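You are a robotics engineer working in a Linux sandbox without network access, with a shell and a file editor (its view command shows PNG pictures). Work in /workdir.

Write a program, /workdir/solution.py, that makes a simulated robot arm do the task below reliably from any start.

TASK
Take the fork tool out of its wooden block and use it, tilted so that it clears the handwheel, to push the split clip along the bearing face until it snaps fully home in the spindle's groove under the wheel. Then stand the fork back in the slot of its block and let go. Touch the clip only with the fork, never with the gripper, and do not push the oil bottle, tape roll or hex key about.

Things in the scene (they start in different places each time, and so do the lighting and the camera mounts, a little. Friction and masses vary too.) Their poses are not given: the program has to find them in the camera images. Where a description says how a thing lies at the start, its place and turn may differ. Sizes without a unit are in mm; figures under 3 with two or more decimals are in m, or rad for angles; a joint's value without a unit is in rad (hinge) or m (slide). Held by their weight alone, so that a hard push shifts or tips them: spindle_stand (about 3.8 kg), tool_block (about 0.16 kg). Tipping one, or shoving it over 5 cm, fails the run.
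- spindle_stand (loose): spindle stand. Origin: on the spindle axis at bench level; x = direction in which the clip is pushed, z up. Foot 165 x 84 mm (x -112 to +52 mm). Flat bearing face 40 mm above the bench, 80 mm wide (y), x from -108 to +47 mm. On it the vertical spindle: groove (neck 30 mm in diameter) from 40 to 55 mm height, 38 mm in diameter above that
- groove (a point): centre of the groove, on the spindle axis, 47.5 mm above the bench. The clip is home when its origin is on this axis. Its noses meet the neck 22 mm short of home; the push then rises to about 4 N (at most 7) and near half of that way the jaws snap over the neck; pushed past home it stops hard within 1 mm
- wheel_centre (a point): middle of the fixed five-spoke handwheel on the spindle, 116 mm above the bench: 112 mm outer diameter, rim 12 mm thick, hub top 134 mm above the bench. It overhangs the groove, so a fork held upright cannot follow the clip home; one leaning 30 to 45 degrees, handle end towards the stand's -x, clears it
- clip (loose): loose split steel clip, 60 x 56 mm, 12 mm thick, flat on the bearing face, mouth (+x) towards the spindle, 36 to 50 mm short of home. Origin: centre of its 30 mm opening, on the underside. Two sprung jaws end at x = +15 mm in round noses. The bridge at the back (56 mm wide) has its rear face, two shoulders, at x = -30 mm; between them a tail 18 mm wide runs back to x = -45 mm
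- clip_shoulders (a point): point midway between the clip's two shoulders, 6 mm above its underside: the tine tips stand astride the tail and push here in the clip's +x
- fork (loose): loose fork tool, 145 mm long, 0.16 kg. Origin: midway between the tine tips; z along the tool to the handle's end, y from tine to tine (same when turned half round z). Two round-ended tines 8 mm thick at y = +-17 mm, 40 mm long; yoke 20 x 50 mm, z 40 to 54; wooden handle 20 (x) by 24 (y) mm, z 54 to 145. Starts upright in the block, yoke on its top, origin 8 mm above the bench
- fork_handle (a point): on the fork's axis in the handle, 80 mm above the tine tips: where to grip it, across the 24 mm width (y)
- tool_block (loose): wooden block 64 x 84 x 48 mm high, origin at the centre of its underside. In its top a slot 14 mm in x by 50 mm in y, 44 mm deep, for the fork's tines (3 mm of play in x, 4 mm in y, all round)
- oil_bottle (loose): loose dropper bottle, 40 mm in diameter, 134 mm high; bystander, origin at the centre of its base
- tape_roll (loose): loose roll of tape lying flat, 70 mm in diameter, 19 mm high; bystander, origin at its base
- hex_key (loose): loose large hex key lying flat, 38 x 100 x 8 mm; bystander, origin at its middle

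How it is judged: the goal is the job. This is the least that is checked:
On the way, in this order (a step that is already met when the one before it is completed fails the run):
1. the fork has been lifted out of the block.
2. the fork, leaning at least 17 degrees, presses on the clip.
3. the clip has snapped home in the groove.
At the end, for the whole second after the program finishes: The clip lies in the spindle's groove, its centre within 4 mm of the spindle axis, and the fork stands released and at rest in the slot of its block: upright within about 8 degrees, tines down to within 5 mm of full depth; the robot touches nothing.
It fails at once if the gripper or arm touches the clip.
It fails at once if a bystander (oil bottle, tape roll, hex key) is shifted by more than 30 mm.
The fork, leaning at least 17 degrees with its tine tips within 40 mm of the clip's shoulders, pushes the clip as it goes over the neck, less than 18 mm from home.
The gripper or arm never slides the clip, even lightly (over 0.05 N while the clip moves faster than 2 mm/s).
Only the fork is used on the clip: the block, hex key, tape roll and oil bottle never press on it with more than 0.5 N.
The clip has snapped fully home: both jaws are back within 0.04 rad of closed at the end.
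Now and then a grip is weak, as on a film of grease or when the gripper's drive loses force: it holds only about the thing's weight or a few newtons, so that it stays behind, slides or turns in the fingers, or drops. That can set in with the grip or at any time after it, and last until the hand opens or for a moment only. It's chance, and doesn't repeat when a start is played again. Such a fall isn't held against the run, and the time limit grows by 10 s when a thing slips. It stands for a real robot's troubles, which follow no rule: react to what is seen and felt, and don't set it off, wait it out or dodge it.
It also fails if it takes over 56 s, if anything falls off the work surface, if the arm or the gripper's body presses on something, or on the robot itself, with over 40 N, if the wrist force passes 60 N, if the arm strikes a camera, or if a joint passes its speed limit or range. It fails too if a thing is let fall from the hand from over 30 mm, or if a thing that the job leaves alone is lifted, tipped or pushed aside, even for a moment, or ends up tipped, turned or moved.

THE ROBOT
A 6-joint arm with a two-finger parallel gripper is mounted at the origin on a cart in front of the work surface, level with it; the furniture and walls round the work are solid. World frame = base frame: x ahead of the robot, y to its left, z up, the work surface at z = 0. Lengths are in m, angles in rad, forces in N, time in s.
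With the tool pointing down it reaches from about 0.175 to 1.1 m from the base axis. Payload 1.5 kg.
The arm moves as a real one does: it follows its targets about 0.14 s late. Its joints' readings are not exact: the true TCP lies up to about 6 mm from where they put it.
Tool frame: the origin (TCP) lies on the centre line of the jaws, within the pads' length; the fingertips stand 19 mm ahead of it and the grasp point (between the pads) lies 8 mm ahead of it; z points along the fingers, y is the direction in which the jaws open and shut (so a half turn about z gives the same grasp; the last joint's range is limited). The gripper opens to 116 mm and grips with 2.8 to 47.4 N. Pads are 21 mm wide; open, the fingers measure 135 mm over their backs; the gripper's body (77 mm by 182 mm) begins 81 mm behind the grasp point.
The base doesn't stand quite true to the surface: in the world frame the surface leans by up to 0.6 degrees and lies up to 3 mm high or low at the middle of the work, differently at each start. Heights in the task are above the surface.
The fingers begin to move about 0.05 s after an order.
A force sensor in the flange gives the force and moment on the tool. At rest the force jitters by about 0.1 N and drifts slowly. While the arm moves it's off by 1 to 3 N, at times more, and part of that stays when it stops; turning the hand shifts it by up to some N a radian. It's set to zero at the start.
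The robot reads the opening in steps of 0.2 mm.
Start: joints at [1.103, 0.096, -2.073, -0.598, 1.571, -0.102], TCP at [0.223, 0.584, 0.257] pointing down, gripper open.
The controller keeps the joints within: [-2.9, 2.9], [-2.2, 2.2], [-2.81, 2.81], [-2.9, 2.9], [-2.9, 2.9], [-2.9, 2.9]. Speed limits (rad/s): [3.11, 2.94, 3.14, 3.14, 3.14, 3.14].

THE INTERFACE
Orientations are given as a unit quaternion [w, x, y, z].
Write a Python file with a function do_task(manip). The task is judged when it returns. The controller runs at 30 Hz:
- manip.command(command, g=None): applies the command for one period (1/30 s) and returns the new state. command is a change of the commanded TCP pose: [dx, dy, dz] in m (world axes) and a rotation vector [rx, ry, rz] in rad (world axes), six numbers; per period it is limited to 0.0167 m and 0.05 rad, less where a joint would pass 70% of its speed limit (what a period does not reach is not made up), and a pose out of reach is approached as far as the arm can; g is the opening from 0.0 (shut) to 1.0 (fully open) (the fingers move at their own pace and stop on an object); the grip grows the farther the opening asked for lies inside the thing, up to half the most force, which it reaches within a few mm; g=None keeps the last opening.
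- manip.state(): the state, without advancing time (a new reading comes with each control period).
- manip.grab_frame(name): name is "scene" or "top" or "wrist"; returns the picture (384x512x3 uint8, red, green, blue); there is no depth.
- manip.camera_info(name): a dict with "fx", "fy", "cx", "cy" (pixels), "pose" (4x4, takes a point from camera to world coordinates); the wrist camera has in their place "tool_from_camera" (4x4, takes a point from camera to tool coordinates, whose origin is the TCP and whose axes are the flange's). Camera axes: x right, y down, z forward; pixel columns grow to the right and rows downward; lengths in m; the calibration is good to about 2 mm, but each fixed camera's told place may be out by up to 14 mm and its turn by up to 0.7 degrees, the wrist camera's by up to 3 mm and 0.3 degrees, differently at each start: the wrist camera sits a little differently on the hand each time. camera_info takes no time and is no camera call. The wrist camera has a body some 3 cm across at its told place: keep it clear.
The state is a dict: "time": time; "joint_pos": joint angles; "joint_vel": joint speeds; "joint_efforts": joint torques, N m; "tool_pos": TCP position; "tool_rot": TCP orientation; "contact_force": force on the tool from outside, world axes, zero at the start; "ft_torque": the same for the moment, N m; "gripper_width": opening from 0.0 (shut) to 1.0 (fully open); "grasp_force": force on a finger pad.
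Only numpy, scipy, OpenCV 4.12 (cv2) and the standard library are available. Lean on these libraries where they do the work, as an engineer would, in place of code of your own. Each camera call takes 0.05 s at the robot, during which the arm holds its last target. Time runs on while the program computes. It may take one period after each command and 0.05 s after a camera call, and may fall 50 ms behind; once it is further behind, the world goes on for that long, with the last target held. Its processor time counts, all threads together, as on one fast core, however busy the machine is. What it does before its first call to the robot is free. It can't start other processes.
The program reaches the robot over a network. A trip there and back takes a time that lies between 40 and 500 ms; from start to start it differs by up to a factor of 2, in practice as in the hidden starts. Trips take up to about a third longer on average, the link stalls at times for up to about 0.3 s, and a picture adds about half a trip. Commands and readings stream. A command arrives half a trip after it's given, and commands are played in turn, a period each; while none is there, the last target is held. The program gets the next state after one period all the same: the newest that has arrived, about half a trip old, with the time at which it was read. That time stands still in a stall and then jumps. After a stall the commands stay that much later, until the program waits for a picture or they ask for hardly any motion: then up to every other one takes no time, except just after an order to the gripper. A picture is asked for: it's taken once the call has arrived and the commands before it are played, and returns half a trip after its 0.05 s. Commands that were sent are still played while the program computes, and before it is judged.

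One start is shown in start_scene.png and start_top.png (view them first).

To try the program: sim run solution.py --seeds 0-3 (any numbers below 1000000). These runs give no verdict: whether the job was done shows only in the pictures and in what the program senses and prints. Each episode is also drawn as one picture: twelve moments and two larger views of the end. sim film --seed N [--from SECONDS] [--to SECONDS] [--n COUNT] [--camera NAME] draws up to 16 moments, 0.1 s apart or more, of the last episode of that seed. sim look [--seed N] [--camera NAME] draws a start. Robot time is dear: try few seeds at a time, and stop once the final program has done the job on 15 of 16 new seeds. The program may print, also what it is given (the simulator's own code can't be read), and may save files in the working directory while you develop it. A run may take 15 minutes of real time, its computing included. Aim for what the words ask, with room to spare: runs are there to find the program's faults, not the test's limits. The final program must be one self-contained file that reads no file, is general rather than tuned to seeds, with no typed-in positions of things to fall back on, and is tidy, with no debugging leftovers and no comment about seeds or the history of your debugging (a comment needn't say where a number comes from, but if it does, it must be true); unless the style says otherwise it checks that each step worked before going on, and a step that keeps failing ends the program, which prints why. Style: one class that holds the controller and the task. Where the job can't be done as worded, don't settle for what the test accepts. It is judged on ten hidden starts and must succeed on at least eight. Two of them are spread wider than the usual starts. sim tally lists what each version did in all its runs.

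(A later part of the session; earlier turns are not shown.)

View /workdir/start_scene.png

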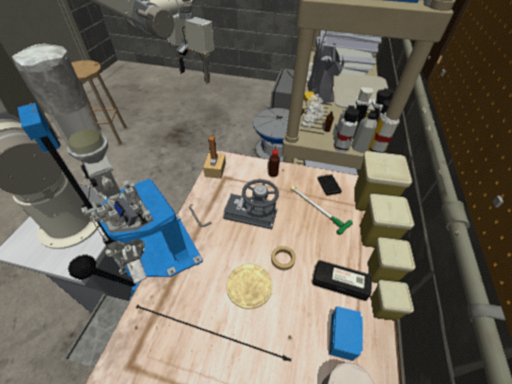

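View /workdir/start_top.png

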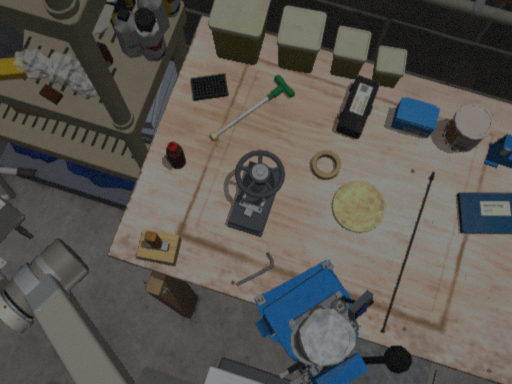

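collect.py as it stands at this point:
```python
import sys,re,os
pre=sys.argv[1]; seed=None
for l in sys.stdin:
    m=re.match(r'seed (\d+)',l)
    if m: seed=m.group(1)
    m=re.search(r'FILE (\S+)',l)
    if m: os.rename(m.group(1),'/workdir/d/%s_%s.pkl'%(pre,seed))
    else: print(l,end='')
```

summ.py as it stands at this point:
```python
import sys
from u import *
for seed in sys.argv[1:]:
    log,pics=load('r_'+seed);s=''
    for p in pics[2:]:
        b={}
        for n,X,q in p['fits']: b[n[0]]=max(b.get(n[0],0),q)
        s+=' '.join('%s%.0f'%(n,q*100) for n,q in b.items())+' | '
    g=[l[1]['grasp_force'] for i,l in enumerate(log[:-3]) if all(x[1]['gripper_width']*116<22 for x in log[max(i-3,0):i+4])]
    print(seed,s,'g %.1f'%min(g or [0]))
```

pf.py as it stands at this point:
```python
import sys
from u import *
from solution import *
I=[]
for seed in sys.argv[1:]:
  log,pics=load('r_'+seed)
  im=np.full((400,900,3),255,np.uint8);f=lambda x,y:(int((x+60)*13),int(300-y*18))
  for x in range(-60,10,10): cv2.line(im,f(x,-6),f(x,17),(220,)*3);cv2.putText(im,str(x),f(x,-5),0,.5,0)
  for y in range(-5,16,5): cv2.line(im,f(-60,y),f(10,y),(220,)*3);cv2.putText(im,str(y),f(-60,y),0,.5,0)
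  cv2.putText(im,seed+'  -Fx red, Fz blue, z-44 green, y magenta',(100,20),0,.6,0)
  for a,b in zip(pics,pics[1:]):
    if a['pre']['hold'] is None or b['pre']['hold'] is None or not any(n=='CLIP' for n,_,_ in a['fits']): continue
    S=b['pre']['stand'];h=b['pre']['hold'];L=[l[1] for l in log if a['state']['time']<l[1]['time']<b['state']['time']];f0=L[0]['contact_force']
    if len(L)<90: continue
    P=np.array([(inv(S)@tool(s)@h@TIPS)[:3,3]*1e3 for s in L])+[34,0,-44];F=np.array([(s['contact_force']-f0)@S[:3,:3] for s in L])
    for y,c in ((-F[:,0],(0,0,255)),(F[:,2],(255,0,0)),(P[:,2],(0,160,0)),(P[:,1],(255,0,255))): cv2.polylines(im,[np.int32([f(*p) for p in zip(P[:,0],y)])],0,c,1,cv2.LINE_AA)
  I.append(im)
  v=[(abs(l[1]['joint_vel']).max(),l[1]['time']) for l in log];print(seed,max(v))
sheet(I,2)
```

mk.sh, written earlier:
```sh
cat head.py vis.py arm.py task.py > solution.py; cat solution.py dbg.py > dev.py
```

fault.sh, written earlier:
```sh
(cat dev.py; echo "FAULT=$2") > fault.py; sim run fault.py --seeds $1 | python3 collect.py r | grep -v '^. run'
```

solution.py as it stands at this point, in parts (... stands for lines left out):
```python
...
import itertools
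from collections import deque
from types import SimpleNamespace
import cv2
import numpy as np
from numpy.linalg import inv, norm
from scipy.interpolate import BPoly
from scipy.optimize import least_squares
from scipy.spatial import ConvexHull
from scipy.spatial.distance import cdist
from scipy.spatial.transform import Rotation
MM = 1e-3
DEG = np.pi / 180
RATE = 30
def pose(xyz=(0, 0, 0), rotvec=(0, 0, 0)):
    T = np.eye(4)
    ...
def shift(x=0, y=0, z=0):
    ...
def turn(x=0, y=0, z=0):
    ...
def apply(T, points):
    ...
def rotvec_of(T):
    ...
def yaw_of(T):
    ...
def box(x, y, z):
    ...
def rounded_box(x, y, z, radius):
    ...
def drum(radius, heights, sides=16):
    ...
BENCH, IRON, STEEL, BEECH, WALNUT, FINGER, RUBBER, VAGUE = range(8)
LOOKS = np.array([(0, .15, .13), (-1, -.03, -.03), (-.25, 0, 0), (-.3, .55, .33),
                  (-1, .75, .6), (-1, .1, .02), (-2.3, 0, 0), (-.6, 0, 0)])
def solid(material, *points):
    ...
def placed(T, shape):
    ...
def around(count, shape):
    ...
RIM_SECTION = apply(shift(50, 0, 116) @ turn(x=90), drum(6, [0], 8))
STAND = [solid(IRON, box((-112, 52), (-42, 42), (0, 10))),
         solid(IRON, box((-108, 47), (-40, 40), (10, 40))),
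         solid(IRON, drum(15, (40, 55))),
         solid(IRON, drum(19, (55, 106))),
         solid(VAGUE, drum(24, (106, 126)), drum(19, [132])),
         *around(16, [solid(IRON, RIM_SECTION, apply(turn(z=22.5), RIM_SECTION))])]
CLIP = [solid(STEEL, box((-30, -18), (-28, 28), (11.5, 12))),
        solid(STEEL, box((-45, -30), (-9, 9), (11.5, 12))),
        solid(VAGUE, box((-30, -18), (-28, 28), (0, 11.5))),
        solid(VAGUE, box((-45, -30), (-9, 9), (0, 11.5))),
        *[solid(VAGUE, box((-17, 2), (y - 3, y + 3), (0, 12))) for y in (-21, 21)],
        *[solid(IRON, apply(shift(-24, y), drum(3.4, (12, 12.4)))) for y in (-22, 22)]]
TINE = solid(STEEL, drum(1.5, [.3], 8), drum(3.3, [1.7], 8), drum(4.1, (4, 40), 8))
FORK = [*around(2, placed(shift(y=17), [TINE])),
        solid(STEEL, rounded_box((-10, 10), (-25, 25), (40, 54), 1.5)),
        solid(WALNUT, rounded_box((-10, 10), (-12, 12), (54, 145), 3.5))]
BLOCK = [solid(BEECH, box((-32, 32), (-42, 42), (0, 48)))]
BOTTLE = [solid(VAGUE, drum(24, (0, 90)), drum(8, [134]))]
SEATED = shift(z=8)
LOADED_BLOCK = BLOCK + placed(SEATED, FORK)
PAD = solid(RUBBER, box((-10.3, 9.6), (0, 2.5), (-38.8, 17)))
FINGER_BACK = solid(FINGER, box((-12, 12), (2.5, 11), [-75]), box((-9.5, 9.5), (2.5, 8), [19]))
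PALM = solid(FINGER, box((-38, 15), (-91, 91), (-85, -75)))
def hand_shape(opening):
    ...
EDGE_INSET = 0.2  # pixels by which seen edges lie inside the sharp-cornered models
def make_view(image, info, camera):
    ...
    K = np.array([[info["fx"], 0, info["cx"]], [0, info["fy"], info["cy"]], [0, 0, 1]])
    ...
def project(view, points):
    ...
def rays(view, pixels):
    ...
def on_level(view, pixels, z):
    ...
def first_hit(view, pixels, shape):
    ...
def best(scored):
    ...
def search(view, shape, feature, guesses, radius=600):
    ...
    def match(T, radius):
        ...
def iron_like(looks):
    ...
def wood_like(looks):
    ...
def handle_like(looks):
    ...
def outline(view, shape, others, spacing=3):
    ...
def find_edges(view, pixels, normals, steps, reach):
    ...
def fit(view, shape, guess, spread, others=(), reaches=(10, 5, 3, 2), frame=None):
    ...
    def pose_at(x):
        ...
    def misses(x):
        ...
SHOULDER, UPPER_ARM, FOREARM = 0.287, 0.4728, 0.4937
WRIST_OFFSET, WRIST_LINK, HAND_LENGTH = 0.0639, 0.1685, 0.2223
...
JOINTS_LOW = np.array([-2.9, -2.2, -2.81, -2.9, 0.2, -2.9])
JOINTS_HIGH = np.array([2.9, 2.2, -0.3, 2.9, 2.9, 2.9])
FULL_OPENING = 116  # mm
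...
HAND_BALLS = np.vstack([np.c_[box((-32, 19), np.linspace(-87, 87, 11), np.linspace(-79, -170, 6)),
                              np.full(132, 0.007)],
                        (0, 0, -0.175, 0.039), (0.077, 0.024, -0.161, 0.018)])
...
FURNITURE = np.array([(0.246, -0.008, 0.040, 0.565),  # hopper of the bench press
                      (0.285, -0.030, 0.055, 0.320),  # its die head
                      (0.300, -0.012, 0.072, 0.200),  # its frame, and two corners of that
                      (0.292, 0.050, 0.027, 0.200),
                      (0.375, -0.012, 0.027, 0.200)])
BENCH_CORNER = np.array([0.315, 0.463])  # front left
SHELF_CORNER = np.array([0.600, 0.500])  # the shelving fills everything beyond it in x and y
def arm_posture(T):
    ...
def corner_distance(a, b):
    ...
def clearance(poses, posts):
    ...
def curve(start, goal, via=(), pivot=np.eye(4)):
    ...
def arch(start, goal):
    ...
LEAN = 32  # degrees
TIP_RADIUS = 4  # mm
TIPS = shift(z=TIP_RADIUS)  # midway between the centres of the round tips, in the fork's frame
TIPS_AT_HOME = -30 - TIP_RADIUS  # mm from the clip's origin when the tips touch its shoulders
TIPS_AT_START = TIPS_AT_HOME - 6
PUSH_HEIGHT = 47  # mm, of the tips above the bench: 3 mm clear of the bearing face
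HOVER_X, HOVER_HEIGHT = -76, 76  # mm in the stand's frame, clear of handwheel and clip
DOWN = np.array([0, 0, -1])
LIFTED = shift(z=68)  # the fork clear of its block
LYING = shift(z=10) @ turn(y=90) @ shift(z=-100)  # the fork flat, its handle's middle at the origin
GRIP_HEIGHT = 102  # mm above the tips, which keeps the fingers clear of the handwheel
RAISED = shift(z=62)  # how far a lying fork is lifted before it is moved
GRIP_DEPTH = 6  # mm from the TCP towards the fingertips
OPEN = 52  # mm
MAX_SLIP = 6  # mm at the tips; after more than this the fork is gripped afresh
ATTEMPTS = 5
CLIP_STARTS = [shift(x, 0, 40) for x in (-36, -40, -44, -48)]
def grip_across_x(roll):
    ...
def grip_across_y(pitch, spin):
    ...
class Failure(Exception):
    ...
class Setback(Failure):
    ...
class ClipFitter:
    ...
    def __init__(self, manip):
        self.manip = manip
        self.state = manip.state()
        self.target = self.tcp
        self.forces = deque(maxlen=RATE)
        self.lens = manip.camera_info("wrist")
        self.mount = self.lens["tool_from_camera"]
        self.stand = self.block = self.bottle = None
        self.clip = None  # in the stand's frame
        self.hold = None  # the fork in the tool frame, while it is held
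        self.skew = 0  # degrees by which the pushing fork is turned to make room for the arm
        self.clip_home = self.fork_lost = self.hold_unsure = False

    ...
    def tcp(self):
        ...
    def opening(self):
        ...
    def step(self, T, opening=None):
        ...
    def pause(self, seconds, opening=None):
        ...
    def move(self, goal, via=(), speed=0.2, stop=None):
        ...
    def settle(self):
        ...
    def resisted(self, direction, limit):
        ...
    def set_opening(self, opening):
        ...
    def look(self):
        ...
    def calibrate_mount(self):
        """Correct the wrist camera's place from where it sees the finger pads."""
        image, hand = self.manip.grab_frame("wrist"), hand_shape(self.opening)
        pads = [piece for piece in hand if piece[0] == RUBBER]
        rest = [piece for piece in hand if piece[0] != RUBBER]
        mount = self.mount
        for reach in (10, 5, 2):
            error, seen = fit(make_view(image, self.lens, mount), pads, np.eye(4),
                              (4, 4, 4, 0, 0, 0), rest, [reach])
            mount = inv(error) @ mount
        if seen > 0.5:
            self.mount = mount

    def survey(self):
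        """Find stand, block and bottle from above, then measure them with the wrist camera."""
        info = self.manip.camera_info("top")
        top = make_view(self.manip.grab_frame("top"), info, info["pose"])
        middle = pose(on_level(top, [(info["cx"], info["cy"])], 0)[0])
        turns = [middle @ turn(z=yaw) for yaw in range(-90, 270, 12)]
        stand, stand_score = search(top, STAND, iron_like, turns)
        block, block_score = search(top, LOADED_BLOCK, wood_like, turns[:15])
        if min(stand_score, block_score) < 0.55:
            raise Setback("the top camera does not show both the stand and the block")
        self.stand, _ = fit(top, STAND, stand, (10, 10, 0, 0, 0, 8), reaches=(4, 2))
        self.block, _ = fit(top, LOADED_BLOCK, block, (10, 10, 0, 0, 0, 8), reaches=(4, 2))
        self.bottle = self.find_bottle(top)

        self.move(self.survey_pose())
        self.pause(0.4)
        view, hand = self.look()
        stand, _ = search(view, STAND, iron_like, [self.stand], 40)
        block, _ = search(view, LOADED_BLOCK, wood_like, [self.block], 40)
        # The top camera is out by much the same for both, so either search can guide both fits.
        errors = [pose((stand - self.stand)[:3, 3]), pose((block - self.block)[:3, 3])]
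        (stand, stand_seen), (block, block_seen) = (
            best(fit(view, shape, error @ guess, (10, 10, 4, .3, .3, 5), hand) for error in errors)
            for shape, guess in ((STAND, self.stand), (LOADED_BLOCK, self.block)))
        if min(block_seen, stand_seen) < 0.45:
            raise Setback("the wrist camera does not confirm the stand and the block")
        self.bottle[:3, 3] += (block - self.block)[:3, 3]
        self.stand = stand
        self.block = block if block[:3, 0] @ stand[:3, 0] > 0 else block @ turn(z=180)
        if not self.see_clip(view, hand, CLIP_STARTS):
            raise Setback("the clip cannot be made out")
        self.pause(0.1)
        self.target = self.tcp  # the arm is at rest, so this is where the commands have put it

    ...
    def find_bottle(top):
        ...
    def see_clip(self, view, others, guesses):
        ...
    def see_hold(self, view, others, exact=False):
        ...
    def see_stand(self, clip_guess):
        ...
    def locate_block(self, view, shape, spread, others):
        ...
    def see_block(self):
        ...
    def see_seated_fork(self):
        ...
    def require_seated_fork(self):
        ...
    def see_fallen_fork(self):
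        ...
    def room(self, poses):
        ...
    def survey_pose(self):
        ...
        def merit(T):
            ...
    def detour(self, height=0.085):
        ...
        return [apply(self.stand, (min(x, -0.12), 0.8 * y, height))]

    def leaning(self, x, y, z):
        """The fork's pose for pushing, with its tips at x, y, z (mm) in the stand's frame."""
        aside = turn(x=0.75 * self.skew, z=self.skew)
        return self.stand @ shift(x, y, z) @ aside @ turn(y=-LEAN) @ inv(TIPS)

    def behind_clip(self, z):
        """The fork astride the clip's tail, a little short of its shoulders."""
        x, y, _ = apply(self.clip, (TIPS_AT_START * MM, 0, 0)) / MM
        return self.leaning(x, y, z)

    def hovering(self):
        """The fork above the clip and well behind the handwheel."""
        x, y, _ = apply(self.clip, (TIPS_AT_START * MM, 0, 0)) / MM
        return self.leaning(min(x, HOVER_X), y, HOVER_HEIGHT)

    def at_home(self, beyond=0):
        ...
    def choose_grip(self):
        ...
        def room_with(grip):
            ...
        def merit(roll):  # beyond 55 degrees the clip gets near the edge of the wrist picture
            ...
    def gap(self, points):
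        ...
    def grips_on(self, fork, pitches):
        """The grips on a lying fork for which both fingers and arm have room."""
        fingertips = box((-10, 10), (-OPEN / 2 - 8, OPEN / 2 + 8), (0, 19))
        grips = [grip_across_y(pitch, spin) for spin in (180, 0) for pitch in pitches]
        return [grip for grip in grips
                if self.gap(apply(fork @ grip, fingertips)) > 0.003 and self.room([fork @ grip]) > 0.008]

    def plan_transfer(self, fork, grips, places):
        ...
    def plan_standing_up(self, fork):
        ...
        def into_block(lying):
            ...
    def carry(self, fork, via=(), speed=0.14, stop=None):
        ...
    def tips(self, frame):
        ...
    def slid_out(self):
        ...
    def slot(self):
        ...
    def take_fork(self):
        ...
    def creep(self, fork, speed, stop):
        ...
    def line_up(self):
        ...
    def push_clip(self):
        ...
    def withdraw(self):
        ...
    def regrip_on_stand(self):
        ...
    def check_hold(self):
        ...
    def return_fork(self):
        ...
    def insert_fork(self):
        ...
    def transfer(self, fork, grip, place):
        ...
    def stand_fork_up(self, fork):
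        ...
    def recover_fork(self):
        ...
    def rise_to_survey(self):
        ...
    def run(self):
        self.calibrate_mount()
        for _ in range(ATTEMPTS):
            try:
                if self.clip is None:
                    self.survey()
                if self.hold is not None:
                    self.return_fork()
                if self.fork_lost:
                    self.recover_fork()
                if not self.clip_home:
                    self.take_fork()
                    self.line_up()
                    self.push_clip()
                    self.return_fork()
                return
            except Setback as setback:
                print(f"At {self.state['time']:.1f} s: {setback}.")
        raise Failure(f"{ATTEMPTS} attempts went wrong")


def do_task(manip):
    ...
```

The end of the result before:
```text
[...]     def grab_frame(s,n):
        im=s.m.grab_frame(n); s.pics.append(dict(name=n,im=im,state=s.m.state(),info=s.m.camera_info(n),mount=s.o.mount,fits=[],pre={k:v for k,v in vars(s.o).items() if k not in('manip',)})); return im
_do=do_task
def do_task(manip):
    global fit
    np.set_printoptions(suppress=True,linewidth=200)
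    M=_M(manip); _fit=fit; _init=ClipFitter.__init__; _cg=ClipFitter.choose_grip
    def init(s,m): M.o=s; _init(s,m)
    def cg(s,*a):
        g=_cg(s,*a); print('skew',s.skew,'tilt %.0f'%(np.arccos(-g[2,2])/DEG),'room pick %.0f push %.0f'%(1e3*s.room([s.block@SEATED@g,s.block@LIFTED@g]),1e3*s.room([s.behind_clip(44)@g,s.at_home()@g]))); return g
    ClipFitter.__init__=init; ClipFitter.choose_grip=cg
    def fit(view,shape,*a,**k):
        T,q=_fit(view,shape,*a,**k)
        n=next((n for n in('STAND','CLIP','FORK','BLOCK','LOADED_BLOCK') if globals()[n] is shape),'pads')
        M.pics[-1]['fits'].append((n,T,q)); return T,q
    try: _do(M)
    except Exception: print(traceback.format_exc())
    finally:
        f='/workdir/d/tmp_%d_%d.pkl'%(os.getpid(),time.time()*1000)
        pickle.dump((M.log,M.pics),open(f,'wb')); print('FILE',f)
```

```bash
cd /workdir && sed -n 170,295p task.py; awk 'length>100{print FILENAME": "FNR": "$0}' head.py vis.py arm.py task.py; sim tally
```

```text
                              for start in starts)
            if seen > 0.62:
                break
        if seen > 0.5:
            self.clip = inv(self.stand) @ clip
        return seen > 0.5

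    def see_hold(self, view, others, exact=False):
        """Measure how the fork sits in the fingers; returns how far (mm) it has moved in them.

        Unless `exact`, a change of under two pixels is taken for noise.
        """
        before = self.tcp @ self.hold
        fork, seen = fit(view, FORK, before, (2, .5, 2, .4, 2, .4), others, frame=self.tcp)
        if seen < 0.88:
            guesses = [self.tcp @ turn(y=angle) @ self.hold @ shift(z=slide)
                       for angle in (0, -12, 12) for slide in (-40, -26, -12, 0, 12, 26)]
            guess, _ = best(fit(view, FORK, guess, (8, 0, 8, 0, 8, 0), others, (12, 4), self.tcp)
                            for guess in guesses)
            moved, moved_seen = fit(view, FORK, guess, (8, .5, 8, .4, 8, .4), others, frame=self.tcp)
            if moved_seen > seen + 0.05:
                fork, seen = moved, moved_seen
        handle = apply(inv(self.tcp) @ fork, box([0], [0], range(54, 146, 7)))
        pads = box([0], [0], range(-39, 18, 7))
        self.hold_unsure = seen < 0.5 or cdist(handle, pads).min() > 20 * MM
        if self.hold_unsure:
            raise Setback("the fork cannot be made out in the fingers")
        marks = box([0], [17], (0, 54, 145))
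        change = project(view, apply(fork, marks)) - project(view, apply(before, marks))
        if norm(change, axis=1).mean() < 2 and not exact:
            return 0
        self.hold = inv(self.tcp) @ fork
        return norm((fork - before)[:3, 3]) / MM

    def see_stand(self, clip_guess):
        """Measure fork, stand and clip; returns the fork's slip (mm) and if the clip was seen."""
        view, hand = self.look()
        others = hand + placed(self.block, BLOCK)
        clip = placed(self.stand @ clip_guess, CLIP)
        slip = self.see_hold(view, others + placed(self.stand, STAND) + clip)
        others += placed(self.tcp @ self.hold, FORK)
        stand, seen = fit(view, STAND, self.stand, (.7, .7, 2, .2, .2, .4), others + clip)
        if seen < 0.3:
            raise Setback("the stand cannot be made out")
        self.stand = stand
        return slip, self.see_clip(view, others, [clip_guess])

    def locate_block(self, view, shape, spread, others):
        """Measure the block, also if it has been nudged; returns whether it was seen."""
        block, seen = fit(view, shape, self.block, spread, others)
        if seen < 0.5:
            nudges = itertools.product(range(-45, 46, 15), repeat=2)
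            block, seen = best(fit(view, BLOCK, self.block @ shift(*nudge), (10, 10, 0, 0, 0, 10),
                                   others, (16, 8, 3)) for nudge in nudges)
        if seen >= 0.5:
            self.block = block
        return seen >= 0.5

    def see_block(self):
        """Measure the held fork and the block; returns the fork's slip (mm)."""
        view, others = self.look()
        slip = self.see_hold(view, others + placed(self.block, BLOCK), exact=True)
        others += placed(self.tcp @ self.hold, FORK)
        if not self.locate_block(view, BLOCK, (2, 2, .3, 0, 0, 2), others):
            raise Setback("the block cannot be made out")
        return slip

    def see_seated_fork(self):
        """Measure the block; returns the pose of the fork, or None if it is not seated there."""
        view, others = self.look()
        if not self.locate_block(view, LOADED_BLOCK, (1.5, 1.5, 3, .2, .2, 1), others):
            raise Setback("the block cannot be made out")
        fork, seen = fit(view, FORK, self.block @ SEATED, (1.5, 1.5, 0, 0, 0, 2),
                         others + placed(self.block, BLOCK), (8, 4, 2))
        return fork if seen > 0.5 and norm((inv(self.block) @ fork)[:2, 3]) < 6 * MM else None

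    def require_seated_fork(self):
        fork = self.see_seated_fork()
        if fork is None:
            self.fork_lost = True
            raise Setback("the fork is not standing in its block")
        return fork

    def see_fallen_fork(self):
        """The pose of a fork that lies flat on the bench."""
        view, hand = self.look()
        others = hand + placed(self.block, BLOCK) + placed(self.stand, STAND)
        bare = SimpleNamespace(**{**vars(view), "looks": view.looks.copy()})
        for _, corners, _ in others:
            hull = cv2.convexHull(project(view, corners).astype(np.int32))
            cv2.fillConvexPoly(bare.looks, hull, np.median(view.looks[::8, ::8], (0, 1)).tolist())
        middle = pose((self.stand + self.block)[:3, 3] / 2)
        guesses = [middle @ turn(z=yaw) @ LYING for yaw in range(0, 360, 12)]
        fork, _ = search(bare, FORK, handle_like, guesses)
        spots = [fork @ inv(LYING) @ turn(z=yaw) for yaw in (0, 180)]
        fork, seen = best(fit(view, FORK, spot @ LYING, (8, 8, 0, 0, 0, 8), others, frame=spot)
                          for spot in spots)
        if seen < 0.55:
            raise Failure("the fork has fallen and is not seen lying flat on the bench")
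        return fork

    # ---- planning

    def room(self, poses):
        return clearance(poses, [(*self.stand[:2, 3], 0.056, 0.125), (*self.block[:2, 3], 0.05, 0.05),
                                 (*self.bottle[:2, 3], 0.022, 0.095), (*self.bottle[:2, 3], 0.012, 0.134)])

    def survey_pose(self):
        """A pose with room for the arm from which the wrist camera sees both stand and block."""
        corners = np.vstack([piece[1] for piece in placed(self.stand, STAND[:2])
                             + placed(self.block, LOADED_BLOCK)])

        def merit(T):
            x, y, z = apply(inv(T @ self.mount), corners).T
            inside = np.min([0.6 - abs(x / z), y / z + 0.48, 0.16 - y / z])  # above the fingers
            return min(self.room([T]), 0.05) + 0.2 * min(inside, 0)

        centre = pose((apply(self.stand, (-0.03, 0, 0)) + self.block[:3, 3]) / 2)
        poses = [centre @ turn(z=yaw) @ turn(y=tilt) @ turn(x=180) @ shift(-ahead, -24, -distance)
                 for distance in (340, 400) for yaw in (90, 70) for tilt in (10, 20)
                 for ahead in (45, 15)]
        return max(poses, key=merit)

    def detour(self, height=0.085):
        """A point that leads the fork's tips round the back of the handwheel."""
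        x, y, _ = apply(inv(self.stand), self.block[:3, 3])
task.py: 101:         """A wrist picture taken at rest, and the shapes of hand and bottle, which hide part of it."""
task.py: 169:             clip, seen = best(fit(view, CLIP, self.stand @ start, (3, 2, 0, 0, 0, 3), others, (5, 3, 2))
task.py: 189:             moved, moved_seen = fit(view, FORK, guess, (8, .5, 8, .4, 8, .4), others, frame=self.tcp)
task.py: 274:         return clearance(poses, [(*self.stand[:2, 3], 0.056, 0.125), (*self.block[:2, 3], 0.05, 0.05),
task.py: 275:                                  (*self.bottle[:2, 3], 0.022, 0.095), (*self.bottle[:2, 3], 0.012, 0.134)])
task.py: 345:         things = placed(self.stand, STAND[:2]) + placed(self.block, BLOCK) + placed(self.bottle, BOTTLE)
task.py: 346:         return min((points @ planes[:, :3].T + planes[:, 3]).max(1).min() for _, _, planes in things)
task.py: 353:                 if self.gap(apply(fork @ grip, fingertips)) > 0.003 and self.room([fork @ grip]) > 0.008]
task.py: 366:         """The transfers that get a lying fork into its block; it may need laying down anew first."""
versions 1-6: 19 runs
version 7, dev.py: 5 runs, on seeds 0-1,3,6,8; peak wrist force 6 N, highest fall 0 mm, largest shift of a thing to be left alone 0 mm
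version 8, dev.py: 8 runs, on seeds 8,103,106-107,111,126,135,138; peak wrist force 7 N, highest fall 0 mm, largest shift of a thing to be left alone 0 mm
version 9, fault.py: 1 runs, on seeds 20; peak wrist force 7 N, highest fall 3 mm, largest shift of a thing to be left alone 0 mm
version 10, fault.py: 1 runs, on seeds 21; peak wrist force 6 N, highest fall 0 mm, largest shift of a thing to be left alone 0 mm
version 11, fault.py: 1 runs, on seeds 22; peak wrist force 6 N, highest fall 0 mm, largest shift of a thing to be left alone 0 mm
version 12, fault.py: 1 runs, on seeds 23; peak wrist force 6 N, highest fall 0 mm, largest shift of a thing to be left alone 0 mm
version 13, fault.py: 1 runs, on seeds 24; peak wrist force 28 N, highest fall 0 mm, largest shift of a thing to be left alone 0 mm
version 14, fault.py: 4 runs, on seeds 21,25-27; peak wrist force 14 N, highest fall 888 mm, largest shift of a thing to be left alone 5 mm
version 15, fault.py: 2 runs, on seeds 26,28; peak wrist force 6 N, highest fall 51 mm, largest shift of a thing to be left alone 0 mm
version 16, fault.py: 1 runs, on seeds 29; peak wrist force 6 N, highest fall 45 mm, largest shift of a thing to be left alone 0 mm
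version 17, fault.py: 1 runs, on seeds 30; peak wrist force 10 N, highest fall 0 mm, largest shift of a thing to be left alone 0 mm
version 18, fault.py: 1 runs, on seeds 24; peak wrist force 7 N, highest fall 17 mm, largest shift of a thing to be left alone 2 mm
The program as it stands hasn't run.
```

```bash
cd /workdir && cp task.py task_prev.py && python3 - <<'E'
s=open('task.py').read()
def rep(a,b):
    global s
    assert s.count(a)==1,(s.count(a),a)
    s=s.replace(a,b)
rep('"""A wrist picture taken at rest, and the shapes of hand and bottle, which hide part of it."""','"""A wrist picture taken at rest, and the shapes of hand and bottle, which hide things."""')
rep('''            clip, seen = best(fit(view, CLIP, self.stand @ start, (3, 2, 0, 0, 0, 3), others, (5, 3, 2))
                              for start in starts)''','''            clip, seen = best(fit(view, CLIP, self.stand @ start, (3, 2, 0, 0, 0, 3), others,
                                  (5, 3, 2)) for start in starts)''')
rep('''            moved, moved_seen = fit(view, FORK, guess, (8, .5, 8, .4, 8, .4), others, frame=self.tcp)''','''            moved, moved_seen = fit(view, FORK, guess, (8, .5, 8, .4, 8, .4), others,
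                                    frame=self.tcp)''')
rep('''        return clearance(poses, [(*self.stand[:2, 3], 0.056, 0.125), (*self.block[:2, 3], 0.05, 0.05),
                                 (*self.bottle[:2, 3], 0.022, 0.095), (*self.bottle[:2, 3], 0.012, 0.134)])''','''        posts = [(self.stand, 0.056, 0.125), (self.block, 0.05, 0.05),
                 (self.bottle, 0.022, 0.095), (self.bottle, 0.012, 0.134)]
        return clearance(poses, [(*T[:2, 3], radius, height) for T, radius, height in posts])''')
rep('''        things = placed(self.stand, STAND[:2]) + placed(self.block, BLOCK) + placed(self.bottle, BOTTLE)
        return min((points @ planes[:, :3].T + planes[:, 3]).max(1).min() for _, _, planes in things)''','''        things = [(self.stand, STAND[:2]), (self.block, BLOCK), (self.bottle, BOTTLE)]
        return min((points @ planes[:, :3].T + planes[:, 3]).max(1).min()
                   for T, shape in things for _, _, planes in placed(T, shape))''')
rep('''        return [grip for grip in grips
                if self.gap(apply(fork @ grip, fingertips)) > 0.003 and self.room([fork @ grip]) > 0.008]''','''        return [grip for grip in grips if self.gap(apply(fork @ grip, fingertips)) > 0.003
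                and self.room([fork @ grip]) > 0.008]''')
rep('"""The transfers that get a lying fork into its block; it may need laying down anew first."""','"""The transfers that get a lying fork into its block; it may need turning round first."""')
rep('''        x, y, _ = apply(self.clip, (TIPS_AT_START * MM, 0, 0)) / MM
        return self.leaning(x, y, z)
''','''        x, y, _ = apply(self.clip, (TIPS_AT_START * MM, 0, 0)) / MM
        return self.leaning(min(x, max_x), y, z)
''')
rep('def behind_clip(self, z):','def behind_clip(self, z, max_x=0):')
rep('''        x, y, _ = apply(self.clip, (TIPS_AT_START * MM, 0, 0)) / MM
        return self.leaning(min(x, HOVER_X), y, HOVER_HEIGHT)''','''        return self.behind_clip(HOVER_HEIGHT, HOVER_X)''')
rep('''        fork = self.see_seated_fork()
        if fork is None:
            self.fork_lost = True
            raise Setback("the fork is not standing in its block")
        return fork''','''        self.fork_lost = True
        fork = self.see_seated_fork()
        if fork is None:
            raise Setback("the fork is not standing in its block")
        self.fork_lost = False
        return fork''')
rep('''    def survey(self):
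        """Find stand, block and bottle from above, then measure them with the wrist camera."""
''','''    def survey(self, attempt):
        """Find stand, block and bottle from above, then measure them with the wrist camera."""
        if attempt > 0:  # the arm is in the top camera's way
            self.move(self.start)
            self.settle()
''')
rep('self.move(self.survey_pose())\n        self.pause(0.4)','self.move(self.survey_pose(attempt))\n        self.pause(0.4)')
rep('''    def survey_pose(self):
        """A pose with room for the arm from which the wrist camera sees both stand and block."""''','''    def survey_pose(self, rank=0):
        """A pose with room for the arm from which the wrist camera sees both stand and block."""''')
rep('return max(poses, key=merit)','return sorted(poses, key=merit, reverse=True)[rank]')
rep('        self.target = self.tcp\n        self.forces','        self.target = self.start = self.tcp\n        self.forces')
rep('for _ in range(ATTEMPTS):','for attempt in range(ATTEMPTS):')
rep('self.survey()','self.survey(attempt)')
rep('''"""Correct the wrist camera's place from where it sees the finger pads."""''','''"""Correct the wrist camera's told place from where it sees the finger pads, if it does."""''')
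rep('if seen < 0.88:','if seen < 0.85:')
open('task.py','w').write(s)
E
sh mk.sh; awk 'length>100' solution.py; python3 -m pyflakes solution.py 2>&1 | head; sh fault.sh 24 "('push_clip',0.3,99,24)"
```

```text
seed 24: ran (36.6 s, 1.38 s of it while the program computed)
  peaks (forces smoothed over 0.04 s; joint_speed as a share of its limit): {'wrist_N': 7.5, 'joint_speed': 0.29}
  printed:
    skew -2 tilt 25 room pick 24 push 23
    Done: the clip is home and the fork stands in its block.
seed 24 drawn, picture: /workdir/pics/film_47_24.png
```

View /workdir/pics/film_47_24.png

```bash
cd /workdir && sh fault.sh 28 "('line_up',0.7,0.7,34)"; sim run dev.py --seeds 127,135 | python3 collect.py r
```

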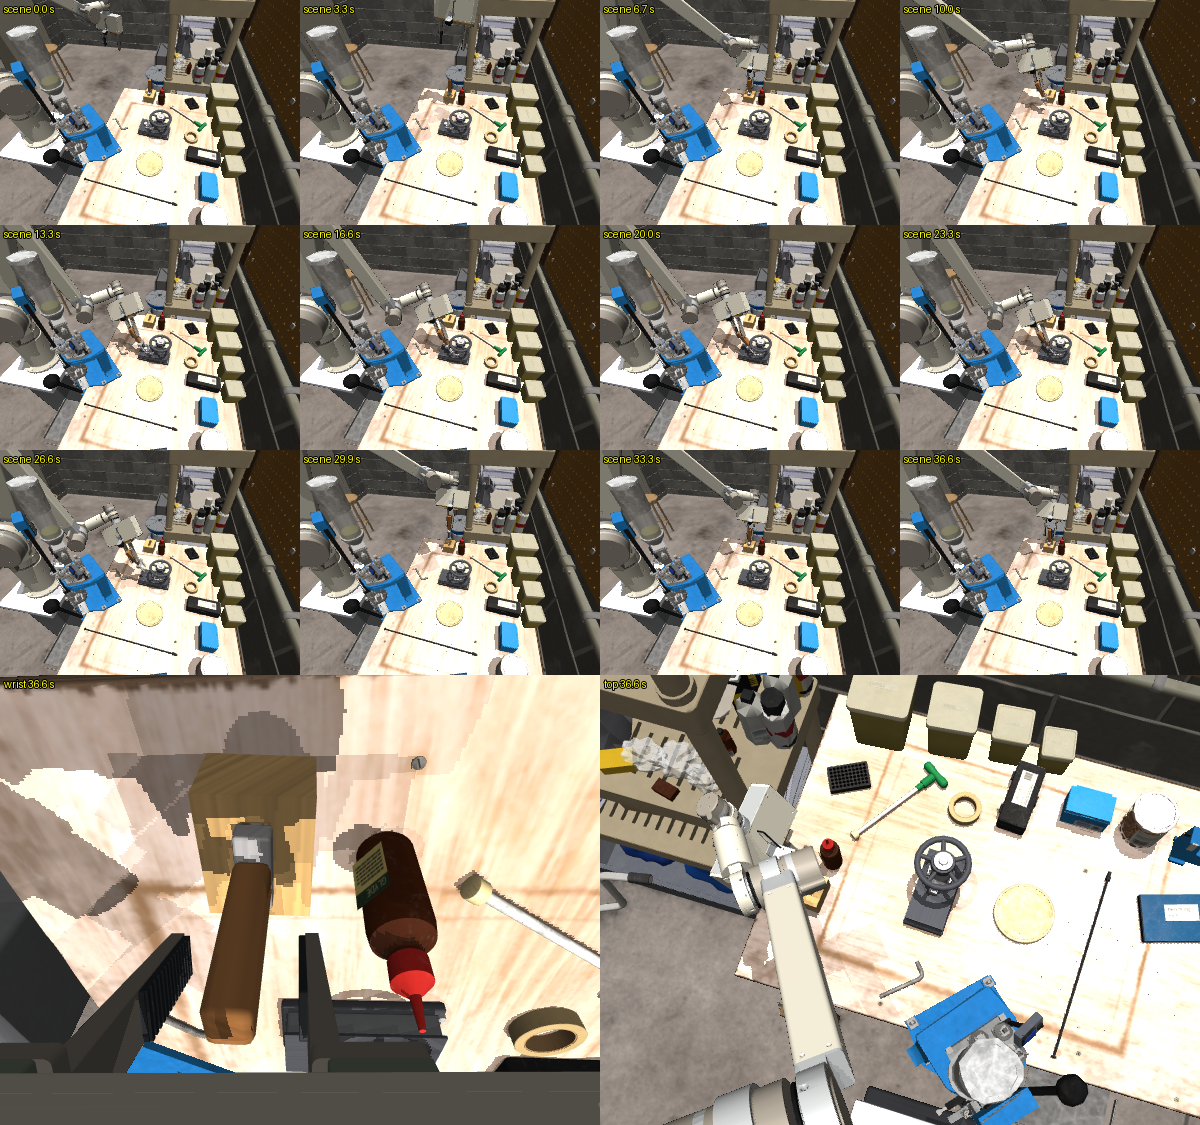

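```text
seed 28: ran (16.46 s, 1.24 s of it while the program computed)
  peaks (forces smoothed over 0.04 s; joint_speed as a share of its limit): {'wrist_N': 2.42, 'joint_speed': 0.37}
  printed:
    skew 0 tilt 40 room pick 36 push 46
    At 10.5 s: the fork cannot be made out in the fingers.
    At 10.8 s: the fork has left the fingers.
    Stopped: the fork has fallen where the arm has no room to stand it up.
seed 28 drawn, picture: /workdir/pics/film_48_28.png
seed 127: ran (28.85 s, 0.72 s of it while the program computed)
  peaks (forces smoothed over 0.04 s; joint_speed as a share of its limit): {'wrist_N': 8.41, 'joint_speed': 0.37}
  printed:
    skew -4 tilt 20 room pick 15 push 19
    Done: the clip is home and the fork stands in its block.
seed 135: ran (30.22 s, 1.41 s of it while the program computed)
  peaks (forces smoothed over 0.04 s; joint_speed as a share of its limit): {'wrist_N': 6.88, 'joint_speed': 0.34}
  printed:
    skew -4 tilt 28 room pick 11 push 8
    Done: the clip is home and the fork stands in its block.
seed 127 drawn, picture: /workdir/pics/film_50_127.png
seed 135 drawn, picture: /workdir/pics/film_50_135.png
2 run
```

View /workdir/pics/film_48_28.png

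```bash
cd /workdir && python3 summ.py 24 127 135; python3 pf.py 24 127 135
```

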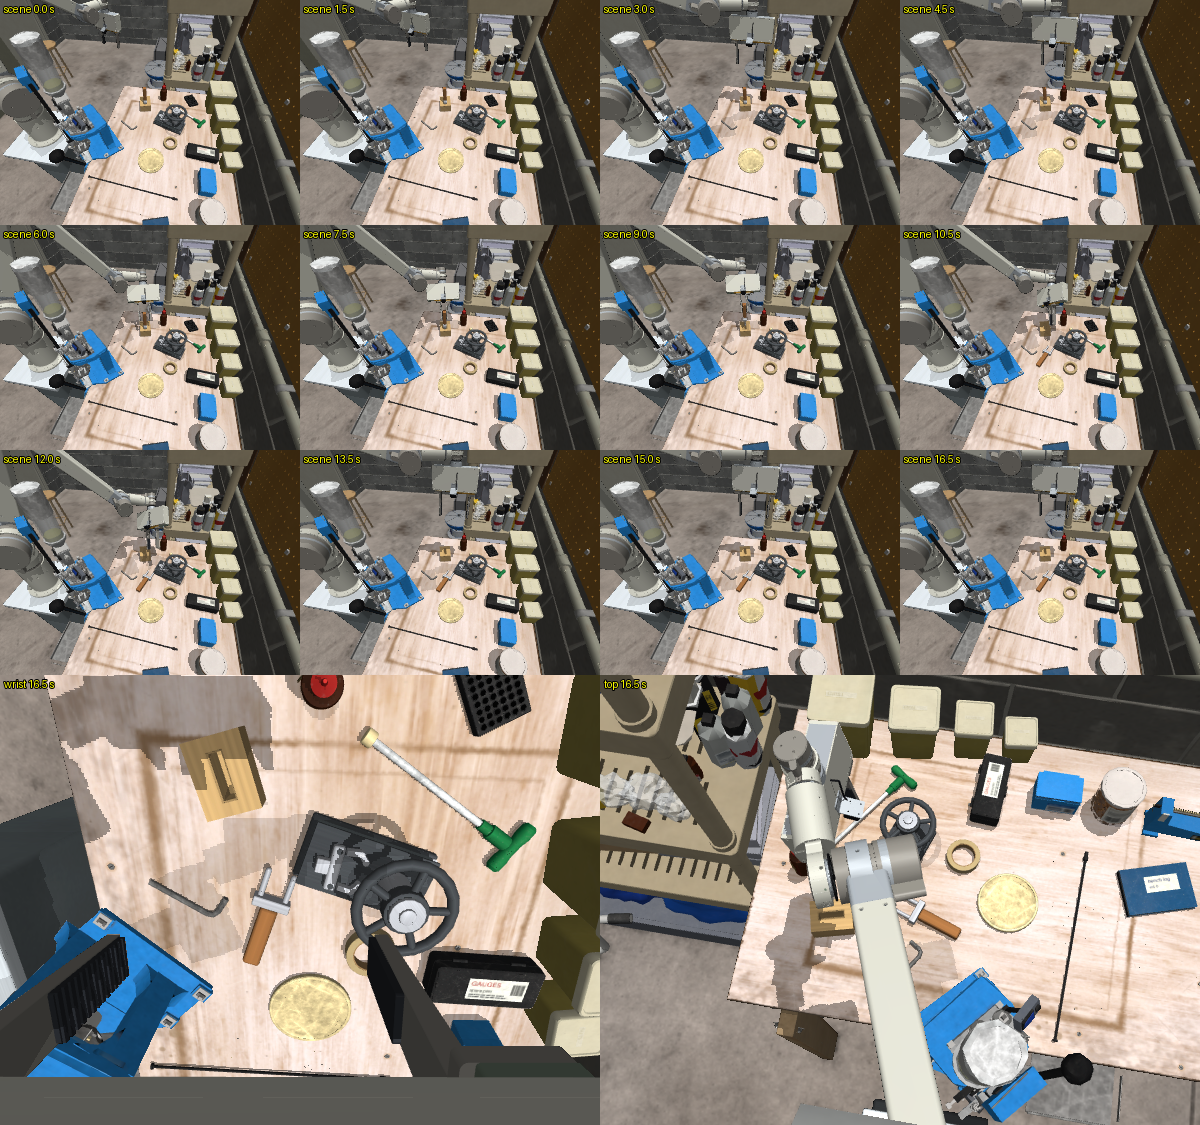

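```text
24 S89 L88 C77 | L95 F92 | F87 B95 | F80 S75 C83 | F58 S73 C63 | F74 S80 C80 | F95 | F94 B95 | F91 B96 | L95 F91 |  g 23.0
127 S93 L95 C80 | L95 F93 | F94 B95 | F93 S83 C78 | F87 S79 C74 | F95 | F93 B95 | F91 B95 | L96 F93 |  g 23.6
135 S89 L87 C82 | L97 F93 | F87 B95 | F83 S82 C85 | F89 S78 C47 | F83 | F87 B95 | F92 B96 | L95 F91 |  g 23.7
24 (np.float64(0.9129294237642822), 27.7)
127 (np.float64(1.1446951349950092), 20.5667)
135 (np.float64(1.0563595353774715), 21.225)
```

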